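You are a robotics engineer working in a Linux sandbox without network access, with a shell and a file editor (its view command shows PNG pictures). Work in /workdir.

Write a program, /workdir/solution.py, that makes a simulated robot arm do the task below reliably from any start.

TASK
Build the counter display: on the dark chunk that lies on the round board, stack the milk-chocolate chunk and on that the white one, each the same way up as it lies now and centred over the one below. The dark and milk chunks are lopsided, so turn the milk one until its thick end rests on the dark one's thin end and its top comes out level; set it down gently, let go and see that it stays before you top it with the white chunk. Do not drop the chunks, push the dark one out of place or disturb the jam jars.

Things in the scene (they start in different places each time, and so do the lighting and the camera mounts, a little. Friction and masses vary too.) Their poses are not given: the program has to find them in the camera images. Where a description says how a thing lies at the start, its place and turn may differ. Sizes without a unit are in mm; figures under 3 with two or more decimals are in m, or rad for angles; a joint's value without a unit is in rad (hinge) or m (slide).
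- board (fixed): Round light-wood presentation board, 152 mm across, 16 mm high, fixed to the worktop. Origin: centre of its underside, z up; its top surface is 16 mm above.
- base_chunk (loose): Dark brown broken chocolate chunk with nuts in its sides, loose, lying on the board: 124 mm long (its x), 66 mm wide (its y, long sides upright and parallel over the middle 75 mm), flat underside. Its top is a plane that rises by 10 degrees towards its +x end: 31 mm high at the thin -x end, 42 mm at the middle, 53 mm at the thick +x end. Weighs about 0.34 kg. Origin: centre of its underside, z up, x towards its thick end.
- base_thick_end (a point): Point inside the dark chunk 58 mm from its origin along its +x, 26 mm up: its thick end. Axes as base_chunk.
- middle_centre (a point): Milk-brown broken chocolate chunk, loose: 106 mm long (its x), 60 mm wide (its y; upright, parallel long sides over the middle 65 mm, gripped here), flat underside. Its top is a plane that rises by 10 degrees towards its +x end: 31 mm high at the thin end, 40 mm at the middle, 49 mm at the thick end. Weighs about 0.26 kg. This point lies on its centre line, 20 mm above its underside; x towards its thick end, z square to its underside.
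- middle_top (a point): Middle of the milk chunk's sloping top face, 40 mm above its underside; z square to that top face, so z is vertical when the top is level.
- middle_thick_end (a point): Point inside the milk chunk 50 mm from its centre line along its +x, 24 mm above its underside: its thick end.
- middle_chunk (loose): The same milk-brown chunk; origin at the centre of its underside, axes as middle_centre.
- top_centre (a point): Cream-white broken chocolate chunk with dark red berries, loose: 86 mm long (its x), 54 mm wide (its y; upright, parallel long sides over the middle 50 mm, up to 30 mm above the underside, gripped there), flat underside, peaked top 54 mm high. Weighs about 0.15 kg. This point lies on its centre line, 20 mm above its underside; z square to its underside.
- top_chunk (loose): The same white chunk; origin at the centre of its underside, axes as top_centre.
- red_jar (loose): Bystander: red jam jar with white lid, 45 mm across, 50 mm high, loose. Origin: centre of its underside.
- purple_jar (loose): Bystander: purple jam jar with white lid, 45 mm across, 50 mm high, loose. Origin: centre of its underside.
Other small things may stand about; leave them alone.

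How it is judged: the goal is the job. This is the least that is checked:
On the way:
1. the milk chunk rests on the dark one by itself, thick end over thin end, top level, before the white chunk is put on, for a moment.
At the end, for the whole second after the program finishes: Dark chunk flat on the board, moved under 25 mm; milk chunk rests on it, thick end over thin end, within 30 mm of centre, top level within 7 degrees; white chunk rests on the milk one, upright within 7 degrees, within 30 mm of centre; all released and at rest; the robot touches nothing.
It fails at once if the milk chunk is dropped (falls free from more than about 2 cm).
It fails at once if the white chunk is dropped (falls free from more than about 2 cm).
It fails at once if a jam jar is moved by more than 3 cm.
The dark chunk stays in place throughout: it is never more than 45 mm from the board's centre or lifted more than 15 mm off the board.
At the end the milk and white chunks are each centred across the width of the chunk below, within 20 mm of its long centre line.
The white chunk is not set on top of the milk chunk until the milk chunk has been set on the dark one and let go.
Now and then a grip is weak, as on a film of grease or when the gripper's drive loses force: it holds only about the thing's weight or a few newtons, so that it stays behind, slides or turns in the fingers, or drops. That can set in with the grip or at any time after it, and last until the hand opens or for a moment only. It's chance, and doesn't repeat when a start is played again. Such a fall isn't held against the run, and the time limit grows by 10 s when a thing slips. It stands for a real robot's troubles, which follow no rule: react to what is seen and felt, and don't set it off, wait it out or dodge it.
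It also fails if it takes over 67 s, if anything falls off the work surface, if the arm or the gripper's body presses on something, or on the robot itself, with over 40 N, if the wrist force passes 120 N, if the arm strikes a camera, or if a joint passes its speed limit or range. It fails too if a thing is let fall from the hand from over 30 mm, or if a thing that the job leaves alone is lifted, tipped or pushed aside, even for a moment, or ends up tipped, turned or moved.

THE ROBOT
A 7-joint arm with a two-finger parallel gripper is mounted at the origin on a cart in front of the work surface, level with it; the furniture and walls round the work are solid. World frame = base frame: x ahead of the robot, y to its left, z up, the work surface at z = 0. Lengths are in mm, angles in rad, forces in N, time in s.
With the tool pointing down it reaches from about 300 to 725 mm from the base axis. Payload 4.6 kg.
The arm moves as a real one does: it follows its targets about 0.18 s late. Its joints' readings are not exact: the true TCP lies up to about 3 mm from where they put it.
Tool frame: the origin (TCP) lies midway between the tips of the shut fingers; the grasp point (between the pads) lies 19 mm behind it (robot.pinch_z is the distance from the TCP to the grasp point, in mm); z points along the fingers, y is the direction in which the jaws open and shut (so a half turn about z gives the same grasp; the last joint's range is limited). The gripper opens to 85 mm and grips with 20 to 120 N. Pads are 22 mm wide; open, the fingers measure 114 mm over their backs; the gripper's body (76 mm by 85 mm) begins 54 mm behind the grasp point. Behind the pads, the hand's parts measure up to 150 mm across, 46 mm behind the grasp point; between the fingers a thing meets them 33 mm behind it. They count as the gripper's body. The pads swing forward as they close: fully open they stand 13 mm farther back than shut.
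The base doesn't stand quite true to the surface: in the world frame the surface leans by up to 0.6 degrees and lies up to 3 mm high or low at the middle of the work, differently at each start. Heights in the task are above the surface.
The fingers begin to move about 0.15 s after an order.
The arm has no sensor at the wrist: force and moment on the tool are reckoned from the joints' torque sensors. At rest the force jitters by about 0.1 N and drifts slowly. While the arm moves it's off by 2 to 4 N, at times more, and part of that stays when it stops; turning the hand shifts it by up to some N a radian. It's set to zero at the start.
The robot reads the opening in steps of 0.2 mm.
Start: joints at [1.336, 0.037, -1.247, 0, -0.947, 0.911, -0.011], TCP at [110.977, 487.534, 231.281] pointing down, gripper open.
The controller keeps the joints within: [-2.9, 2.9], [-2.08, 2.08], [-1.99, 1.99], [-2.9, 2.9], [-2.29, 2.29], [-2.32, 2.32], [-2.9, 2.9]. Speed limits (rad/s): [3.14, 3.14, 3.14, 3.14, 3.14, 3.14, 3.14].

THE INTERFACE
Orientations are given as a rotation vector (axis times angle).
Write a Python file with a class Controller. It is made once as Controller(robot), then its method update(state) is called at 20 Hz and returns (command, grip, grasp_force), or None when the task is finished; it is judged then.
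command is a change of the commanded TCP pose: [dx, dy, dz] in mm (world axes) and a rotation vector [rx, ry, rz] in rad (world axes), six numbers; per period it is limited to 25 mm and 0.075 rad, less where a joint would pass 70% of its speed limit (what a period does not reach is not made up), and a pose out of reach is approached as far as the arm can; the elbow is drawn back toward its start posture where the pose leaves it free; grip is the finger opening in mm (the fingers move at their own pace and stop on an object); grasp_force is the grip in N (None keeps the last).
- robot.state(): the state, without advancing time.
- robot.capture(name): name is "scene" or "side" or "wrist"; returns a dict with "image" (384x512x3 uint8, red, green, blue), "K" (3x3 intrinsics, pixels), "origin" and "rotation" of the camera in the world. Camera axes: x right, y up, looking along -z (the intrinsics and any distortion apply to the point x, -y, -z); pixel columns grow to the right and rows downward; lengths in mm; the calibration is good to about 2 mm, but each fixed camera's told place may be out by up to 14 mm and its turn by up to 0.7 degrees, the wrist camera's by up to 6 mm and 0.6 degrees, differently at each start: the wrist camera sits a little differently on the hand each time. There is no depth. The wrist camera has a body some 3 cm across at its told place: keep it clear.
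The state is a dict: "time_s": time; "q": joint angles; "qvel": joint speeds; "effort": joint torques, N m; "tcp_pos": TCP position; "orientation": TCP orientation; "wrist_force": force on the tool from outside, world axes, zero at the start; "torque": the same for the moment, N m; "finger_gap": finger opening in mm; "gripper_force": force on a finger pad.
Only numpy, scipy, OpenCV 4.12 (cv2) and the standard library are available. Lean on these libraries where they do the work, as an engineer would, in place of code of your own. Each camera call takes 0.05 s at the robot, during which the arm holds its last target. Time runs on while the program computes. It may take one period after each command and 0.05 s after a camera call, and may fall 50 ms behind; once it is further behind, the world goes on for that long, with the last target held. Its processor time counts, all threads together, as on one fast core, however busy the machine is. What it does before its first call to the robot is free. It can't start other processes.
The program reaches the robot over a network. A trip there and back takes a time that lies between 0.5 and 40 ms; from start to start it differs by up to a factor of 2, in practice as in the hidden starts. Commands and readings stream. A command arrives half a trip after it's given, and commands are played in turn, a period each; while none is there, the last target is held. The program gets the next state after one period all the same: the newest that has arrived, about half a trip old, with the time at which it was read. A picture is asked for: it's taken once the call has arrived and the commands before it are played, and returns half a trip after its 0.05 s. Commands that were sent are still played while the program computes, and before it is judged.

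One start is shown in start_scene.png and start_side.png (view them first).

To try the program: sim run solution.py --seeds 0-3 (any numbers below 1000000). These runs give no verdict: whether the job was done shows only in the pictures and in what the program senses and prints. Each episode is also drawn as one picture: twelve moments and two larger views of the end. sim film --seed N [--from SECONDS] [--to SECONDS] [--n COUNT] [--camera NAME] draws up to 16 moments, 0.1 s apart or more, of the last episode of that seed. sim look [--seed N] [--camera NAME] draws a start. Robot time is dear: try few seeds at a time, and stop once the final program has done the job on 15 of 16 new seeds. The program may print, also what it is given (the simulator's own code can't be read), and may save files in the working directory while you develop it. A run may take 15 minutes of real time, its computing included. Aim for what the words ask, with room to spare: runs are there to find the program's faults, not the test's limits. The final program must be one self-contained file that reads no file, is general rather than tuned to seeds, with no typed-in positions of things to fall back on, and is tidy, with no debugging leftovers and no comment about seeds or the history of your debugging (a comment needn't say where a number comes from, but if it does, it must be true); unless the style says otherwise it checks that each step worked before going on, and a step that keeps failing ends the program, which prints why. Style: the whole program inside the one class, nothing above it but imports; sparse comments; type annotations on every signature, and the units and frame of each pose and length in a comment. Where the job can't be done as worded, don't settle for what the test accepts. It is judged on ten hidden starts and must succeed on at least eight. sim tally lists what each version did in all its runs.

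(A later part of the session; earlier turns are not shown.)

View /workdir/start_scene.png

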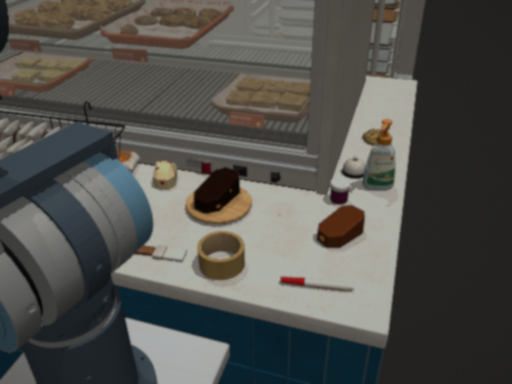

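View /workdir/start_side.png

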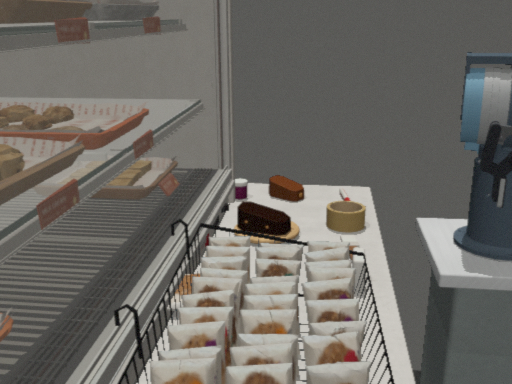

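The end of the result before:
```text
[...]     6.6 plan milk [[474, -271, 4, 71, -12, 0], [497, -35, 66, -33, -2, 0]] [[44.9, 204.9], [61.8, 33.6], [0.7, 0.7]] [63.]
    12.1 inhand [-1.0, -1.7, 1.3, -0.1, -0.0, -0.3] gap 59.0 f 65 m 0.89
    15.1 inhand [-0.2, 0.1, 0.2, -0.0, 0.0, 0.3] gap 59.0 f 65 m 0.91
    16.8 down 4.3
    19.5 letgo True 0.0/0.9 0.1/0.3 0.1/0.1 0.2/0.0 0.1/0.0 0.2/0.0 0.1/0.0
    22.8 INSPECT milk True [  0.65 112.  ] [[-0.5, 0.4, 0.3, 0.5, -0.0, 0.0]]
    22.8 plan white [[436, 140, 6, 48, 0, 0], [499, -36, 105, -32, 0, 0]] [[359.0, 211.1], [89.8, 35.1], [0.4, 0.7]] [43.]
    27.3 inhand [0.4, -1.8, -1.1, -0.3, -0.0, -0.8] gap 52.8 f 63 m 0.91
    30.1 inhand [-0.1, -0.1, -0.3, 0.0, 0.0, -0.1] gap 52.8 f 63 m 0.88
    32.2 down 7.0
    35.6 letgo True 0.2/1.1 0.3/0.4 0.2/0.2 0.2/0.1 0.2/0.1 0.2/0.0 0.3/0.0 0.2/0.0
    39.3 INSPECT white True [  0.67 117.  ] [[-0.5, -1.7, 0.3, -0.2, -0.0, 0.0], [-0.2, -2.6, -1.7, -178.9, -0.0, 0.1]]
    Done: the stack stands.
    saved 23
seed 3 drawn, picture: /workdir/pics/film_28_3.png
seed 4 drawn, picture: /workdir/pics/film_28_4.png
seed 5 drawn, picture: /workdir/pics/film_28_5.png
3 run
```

View /workdir/pics/film_28_3.png

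```bash
cd /workdir; for s in 8-9 13-14 21 25; do sim run dbg.py --seeds $s | cut -c1-230 | grep -v -e printed -e drawn; done
```

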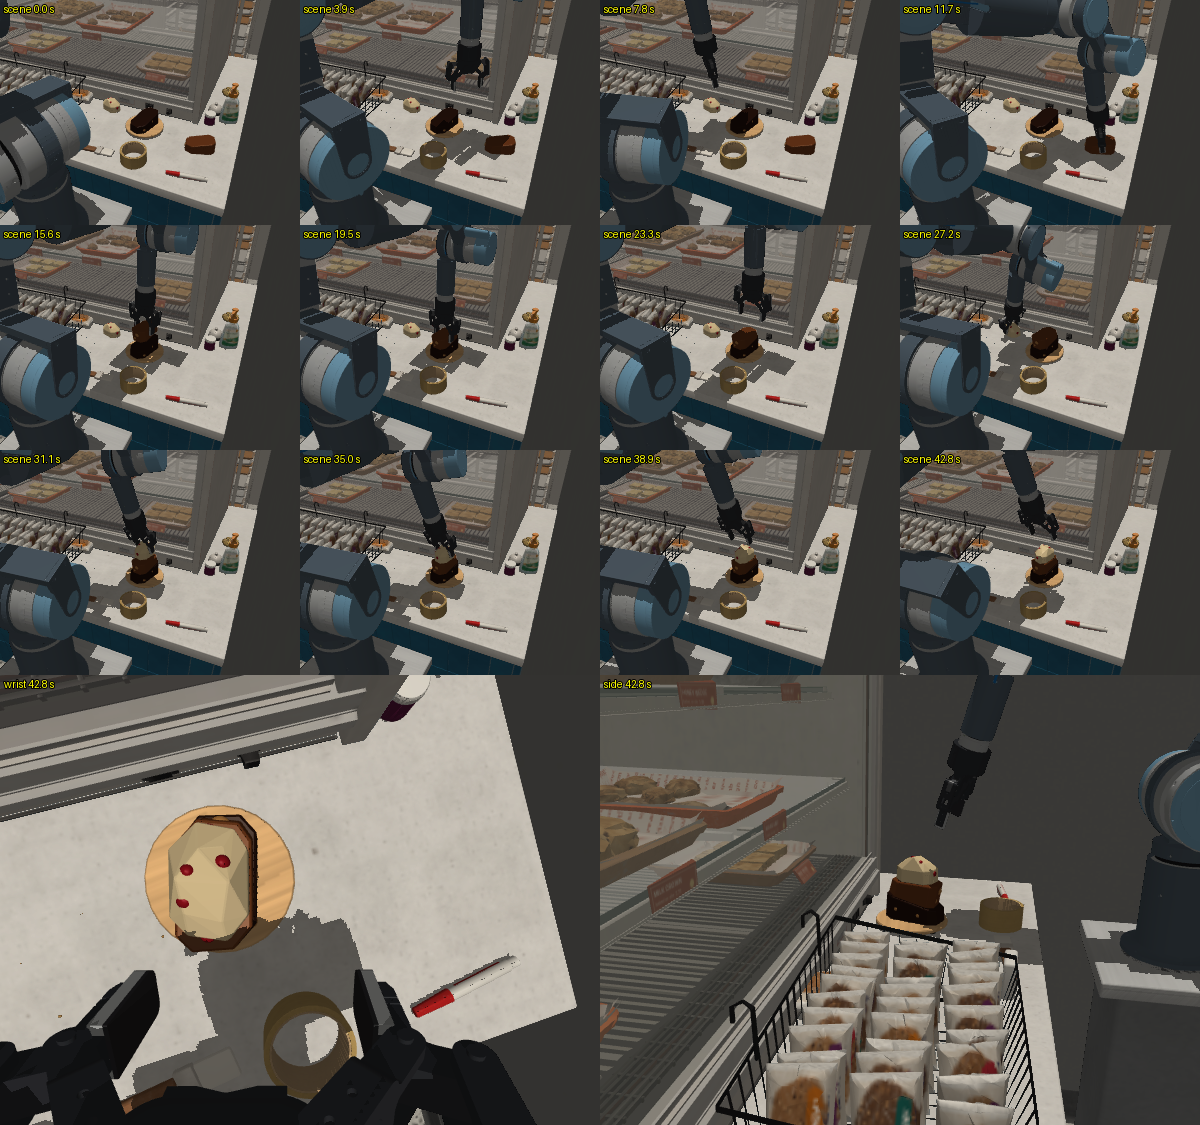

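```text
seed 8: stopped at 24.32 s: the arm or the gripper's body pressed on something with over 40 N (gripper body on packet_basket_c4) (24.32 s, 0.79 s of it while the program computed)
  peaks (forces smoothed over 0.04 s; joint_speed as a share of its limit): {'wrist_N': 47.95, 'joint_speed': 0.64}
    6.5 located 4 [('dark', [501.1, 1.3, 16.7, 9.6], 0.95, 172), ('milk', [451.0, -283.6, -0.8, -106.7], 0.95, 76), ('white', [494.0, 205.9, -1.1, 162.3], 0.91, 84)]
    6.5 plan milk [[449, -291, 7, 73, -12, 0], [498, 1, 66, 10, -2, 0]] [[26.9, 249.6], [87.4, 4.3], [0.6, 0.7]] [60.]
    12.1 inhand [-0.2, -1.4, 1.6, -0.3, -0.0, -0.5] gap 59.0 f 65 m 0.97
    14.5 inhand [-0.2, 0.2, 0.1, -0.2, 0.0, 0.4] gap 59.0 f 65 m 0.89
    16.1 down 4.1
    18.3 letgo True 0.1/0.8 0.2/0.0 0.1/0.0 0.2/0.0 0.1/0.0 0.1/0.0
    21.6 INSPECT milk True [  0.67 113.  ] [[-1.6, 0.5, 0.5, 0.7, 0.0, 0.0]]
    21.6 plan white [[494, 206, 5, -18, 0, 0], [501, 1, 106, 10, 0, 0]] [[416.1, 248.1], [20.2, 5.7], [0.7, 0.7]] [11.]
seed 9: ran (33.58 s, 1.26 s of it while the program computed)
  peaks (forces smoothed over 0.04 s; joint_speed as a share of its limit): {'wrist_N': 28.82, 'joint_speed': 0.67}
    6.6 located 4 [('dark', [590.8, -201.6, 14.4, 32.6], 0.92, 74), ('milk', [433.5, -267.5, 0.3, -133.2], 0.91, 89), ('white', [402.3, 142.7, -1.4, -137.0], 0.85, 140)]
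    6.6 plan milk [[431, -273, 8, -133, 6, 6], [591, -204, 64, -147, -4, 6]] [[27.5, 58.7], [121.6, -22.1], [0.5, 0.7]] [35.]
    11.5 inhand [1.3, 1.8, -0.4, -0.4, 0.0, 0.8] gap 60.0 f 64 m 0.82
    13.6 inhand [-0.3, -0.7, 1.4, 0.6, 0.0, -0.0] gap 60.0 f 64 m 0.48
    14.7 down -0.4
    18.9 letgo True 0.2/1.1 0.7/1.3 0.5/1.3 0.7/1.4 0.5/1.1 0.8/1.1 0.8/0.9 0.5/0.7 0.8/0.6 0.8/0.5 1.0/0.6 1.1/0.6 1.0/0.6 1.0/0.6 1.0/0.4 1.0/0.6 0.8/0.7 1.6/0.6 1.1/0.7 1.4/0.5 1.4/0.7 1.3/0.8 1.6/0.7 1.6/0.5 1.8/0.7
    22.3 INSPECT milk False [ 0.39 71.  ] [[-6.1, 9.3, 2.0, 1.2, 5.6, 13.6]]
    28.9 located 4 [('dark', [590.7, -201.5, 14.9, 32.6], 0.93, 48), ('white', [402.2, 142.8, -1.5, -137.1], 0.85, 139), ('milk', [605.2, -204.9, 63.2, -144.6, 16.3, 14.4], 0.36, 73)]
    31.8 located 6 [('dark', [590.4, -201.7, 15.4, 32.4], 0.94, 72), ('white', [402.5, 142.9, -1.4, -137.1], 0.85, 181), ('milk', [580.3, -186.5, 103.5, 66.3, -36.2, 17.1], 0.24, 164)]
    Stopped: cannot find the milk chunk lying upright
    saved 25
2 run
seed 13: ran (48.38 s, 1.14 s of it while the program computed)
  peaks (forces smoothed over 0.04 s; joint_speed as a share of its limit): {'wrist_N': 22.26, 'joint_speed': 0.64}
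    6.5 located 4 [('dark', [485.2, -7.9, 17.6, -44.6], 0.88, 193), ('milk', [522.0, 128.3, 1.2, -30.2], 0.94, 109), ('white', [453.1, -223.9, 0.8, 175.6], 0.9, 114)]
    6.5 plan milk [[526, 127, 8, -30, 0, 3], [485, -9, 67, 135, -10, 3]] [[331.8, 293.5], [9.5, 74.2], [0.7, 0.5]] [6.]
    10.3 HALT 59.800000000000004 [4.91420836 2.19908248 0.10965995]
    10.7 inhand [0.8, 2.1, 2.0, 0.5, -0.0, 2.7] gap 59.8 f 7 m 0.84
    The grip on the milk chunk is not sound.
    11.0 inhand [-0.0, -0.1, 0.1, 0.1, 0.0, -0.2] gap 59.8 f 7 m 0.84
    11.9 down 2.9
    15.6 INSPECT milk True [  0.87 113.  ] [[83.8, -125.0, -44.8, -164.9, 9.7, 2.6]]
    15.6 plan milk [[527, 127, 8, -30, 0, 0], [486, -8, 66, 135, -10, 0]] [[348.5, 281.0], [3.9, 76.3], [0.7, 0.4]] [8.]
    19.1 inhand [-0.5, 1.0, -0.4, 0.2, 0.0, -0.4] gap 59.0 f 65 m 0.85
    22.8 inhand [-0.0, 0.2, -0.2, -0.0, 0.0, 0.2] gap 59.0 f 65 m 0.85
    24.5 down 4.4
    27.1 letgo True -0.1/0.6 0.2/0.2 0.2/0.2 0.4/0.2 0.3/0.1 0.3/0.1 0.4/0.1 0.4/0.0 0.3/0.0
    30.4 INSPECT milk True [  0.68 114.  ] [[-0.1, -1.1, 0.3, 0.5, -0.1, 0.1]]
    30.4 plan white [[453, -224, 7, -4, 0, 0], [485, -6, 107, -44, 0, 0]] [[22.7, 241.7], [56.8, 65.8], [0.6, 0.7]] [62.]
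    35.8 inhand [0.4, -1.5, -2.2, -0.2, -0.0, -0.6] gap 52.6 f 63 m 0.94
    38.1 inhand [0.1, 0.0, 0.0, -0.1, -0.0, -0.1] gap 52.6 f 63 m 0.92
    40.2 down 6.7
    43.2 letgo True 0.0/0.4 -0.0/0.1 -0.1/0.0 -0.1/0.0 -0.1/0.0 -0.1/0.0
    47.0 INSPECT white True [  0.9 120. ] [[2.6, -5.2, 0.3, 1.1, -0.1, 0.1], [3.2, -4.6, 0.1, -179.4, 0.0, -0.2]]
    Done: the stack stands.
    saved 27
seed 14: ran (37.35 s, 0.8 s of it while the program computed)
  peaks (forces smoothed over 0.04 s; joint_speed as a share of its limit): {'wrist_N': 16.29, 'joint_speed': 0.64}
    6.5 located 4 [('dark', [478.7, -46.9, 16.3, 42.2], 0.92, 179), ('milk', [477.8, 120.1, -0.3, -133.2], 0.93, 151), ('white', [598.8, -208.7, 0.5, -152.5], 0.9, 74)]
    6.5 plan milk [[475, 117, 6, -133, 0, 0], [479, -46, 65, -138, -10, 0]] [[340.9, 153.9], [59.4, 85.1], [0.3, 0.4]] [36.]
    11.2 inhand [1.7, 0.6, 0.2, 0.4, -0.0, 0.3] gap 59.0 f 65 m 0.83
    13.3 inhand [-0.1, 0.2, -0.7, -0.6, -0.0, -0.3] gap 59.0 f 65 m 0.86
    15.0 down 4.2
    17.8 letgo True 0.4/0.7 0.6/0.2 0.6/0.1 0.7/0.1 0.7/0.2 0.7/0.1 0.7/0.1 0.7/0.0 0.8/0.0 0.7/0.0
    21.1 INSPECT milk True [  0.53 115.  ] [[-0.4, -0.2, 0.5, 0.0, -0.0, 0.0]]
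    21.1 plan white [[605, -208, 10, -152, -18, 6], [483, -45, 109, -138, -18, 6]] [[25.1, 150.1], [-17.6, 94.3], [0.6, 0.3]] [15.]
    25.3 inhand [1.6, 1.4, 0.3, -0.2, 0.0, 0.4] gap 53.0 f 62 m 0.88
    27.5 inhand [0.5, 0.8, 1.6, -1.1, 0.1, 2.6] gap 53.0 f 62 m 0.87
    29.1 down 3.1
    32.1 letgo True 1.8/0.0 2.3/0.0 2.2/0.1 2.1/0.1 2.0/0.1
    35.9 INSPECT white True [  0.83 120.  ] [[-5.6, 0.1, 0.5, -0.6, -0.0, 0.0], [-6.3, 0.4, -2.0, -178.7, -0.0, 0.1]]
    Done: the stack stands.
    saved 26
2 run
seed 21: ran (48.18 s, 1.61 s of it while the program computed)
  peaks (forces smoothed over 0.04 s; joint_speed as a share of its limit): {'wrist_N': 19.54, 'joint_speed': 0.64}
    6.5 located 4 [('dark', [485.5, 36.6, 18.4, -46.7], 0.95, 166), ('milk', [532.3, -282.4, 4.5, -49.1], 0.94, 100), ('white', [618.7, 137.6, 1.5, -149.6], 0.8, 53)]
    9.4 located 6 [('dark', [485.5, 36.5, 18.2, -46.8], 0.92, 260), ('milk', [532.2, -282.2, 3.2, -49.0], 0.94, 106), ('white', [617.8, 137.7, 1.9, -147.5], 0.8, 107)]
    9.4 plan milk [[537, -289, 12, -49, 12, -3], [484, 40, 68, 133, 2, -3]] [[26.3, 255.2], [20.0, 69.6], [0.7, 0.6]] [18.]
    14.8 inhand [-0.1, 0.5, -1.8, -0.6, -0.0, -0.4] gap 59.2 f 65 m 0.85
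    18.8 inhand [-1.9, -0.3, 1.7, -0.1, -0.0, -0.5] gap 59.2 f 65 m 0.79
    20.5 down 4.0
    24.0 letgo True -0.0/0.8 0.1/0.2 0.4/0.2 0.3/0.1 0.1/0.1 0.0/0.0 0.0/0.0 0.0/0.0
    27.4 INSPECT milk True [  0.72 111.  ] [[1.4, -0.9, -0.4, 0.5, -0.0, -0.0]]
    27.4 plan white [[623, 141, 11, -148, -18, 0], [480, 43, 109, -46, -18, 0]] [[298.5, 191.2], [-42.2, 30.8], [0.3, 0.9]] [7.]
    34.6 inhand [2.8, 0.3, 0.4, -0.2, -0.0, -0.9] gap 52.6 f 63 m 0.96
    37.6 inhand [-2.0, 0.9, -3.1, 0.0, -0.0, 2.8] gap 52.6 f 63 m 0.82
    39.4 down 5.4
    43.1 letgo True -0.4/1.0 -0.5/0.3 -0.4/0.3 -0.4/0.2 -0.5/0.2 -0.5/0.1 -0.5/0.0 -0.5/0.0 -0.5/0.0 -0.5/0.0
    46.7 INSPECT white True [  0.88 120.  ] [[-0.4, -1.5, -0.3, 1.2, -0.0, -0.0], [-0.5, -0.2, -1.0, 0.1, -0.0, 0.2]]
    Done: the stack stands.
    saved 28
1 run
seed 25: ran (44.31 s, 0.96 s of it while the program computed)
  peaks (forces smoothed over 0.04 s; joint_speed as a share of its limit): {'wrist_N': 16.9, 'joint_speed': 0.64}
    6.6 located 4 [('dark', [454.6, -111.8, 15.4, 12.5], 0.94, 168), ('milk', [468.2, -269.3, -1.0, -16.2], 0.93, 89), ('white', [541.8, 22.3, -1.8, -171.8], 0.89, 151)]
    6.6 plan milk [[477, -273, 9, -16, 18, -3], [449, -112, 66, -168, 8, -3]] [[28.9, 124.3], [85.3, 98.2], [0.3, 0.2]] [22.]
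    11.4 inhand [-3.4, 2.0, 0.2, 0.4, -0.0, 2.7] gap 59.4 f 64 m 0.82
    15.0 inhand [0.0, 0.3, -0.7, 0.1, -0.0, 0.3] gap 59.4 f 64 m 0.82
    16.7 down 4.2
    22.7 letgo True -0.3/2.6 0.1/2.1 0.2/1.8 0.0/1.5 -0.0/1.1 0.1/0.9 0.1/0.6 0.2/0.6 0.1/0.6 0.1/0.7 -0.2/0.6 0.1/0.6 -0.1/0.6 0.0/0.7 -0.1/0.5 -0.1/0.5 0.2/0.4 0.1/0.2 -0.2/0.0 -0.1/0.0 -0.2/0.0 -0.2/0.0 -0.2/0.0
    26.1 INSPECT milk True [  0.59 111.  ] [[0.8, -1.3, 0.9, 1.1, -0.0, -0.0]]
    26.1 plan white [[548, 23, 7, 8, 18, 0], [458, -110, 108, 14, 18, 0]] [[245.8, 112.2], [7.4, 96.7], [0.3, 0.3]] [27.]
    31.9 inhand [1.3, -0.4, -3.6, -0.3, 0.0, 0.2] gap 52.8 f 63 m 0.90
    34.2 inhand [-0.1, -0.2, -0.4, 0.4, 0.0, -0.0] gap 52.8 f 63 m 0.87
    36.6 down 9.3
    39.1 letgo True 0.4/0.6 0.5/0.1 0.6/0.1 0.5/0.1 0.5/0.1 0.6/0.0
    42.9 INSPECT white True [  0.83 117.  ] [[1.9, -1.2, 0.9, 0.5, -0.0, -0.0], [1.4, -0.3, -0.1, -178.6, -0.0, 0.1]]
    Done: the stack stands.
    saved 29
1 run
```

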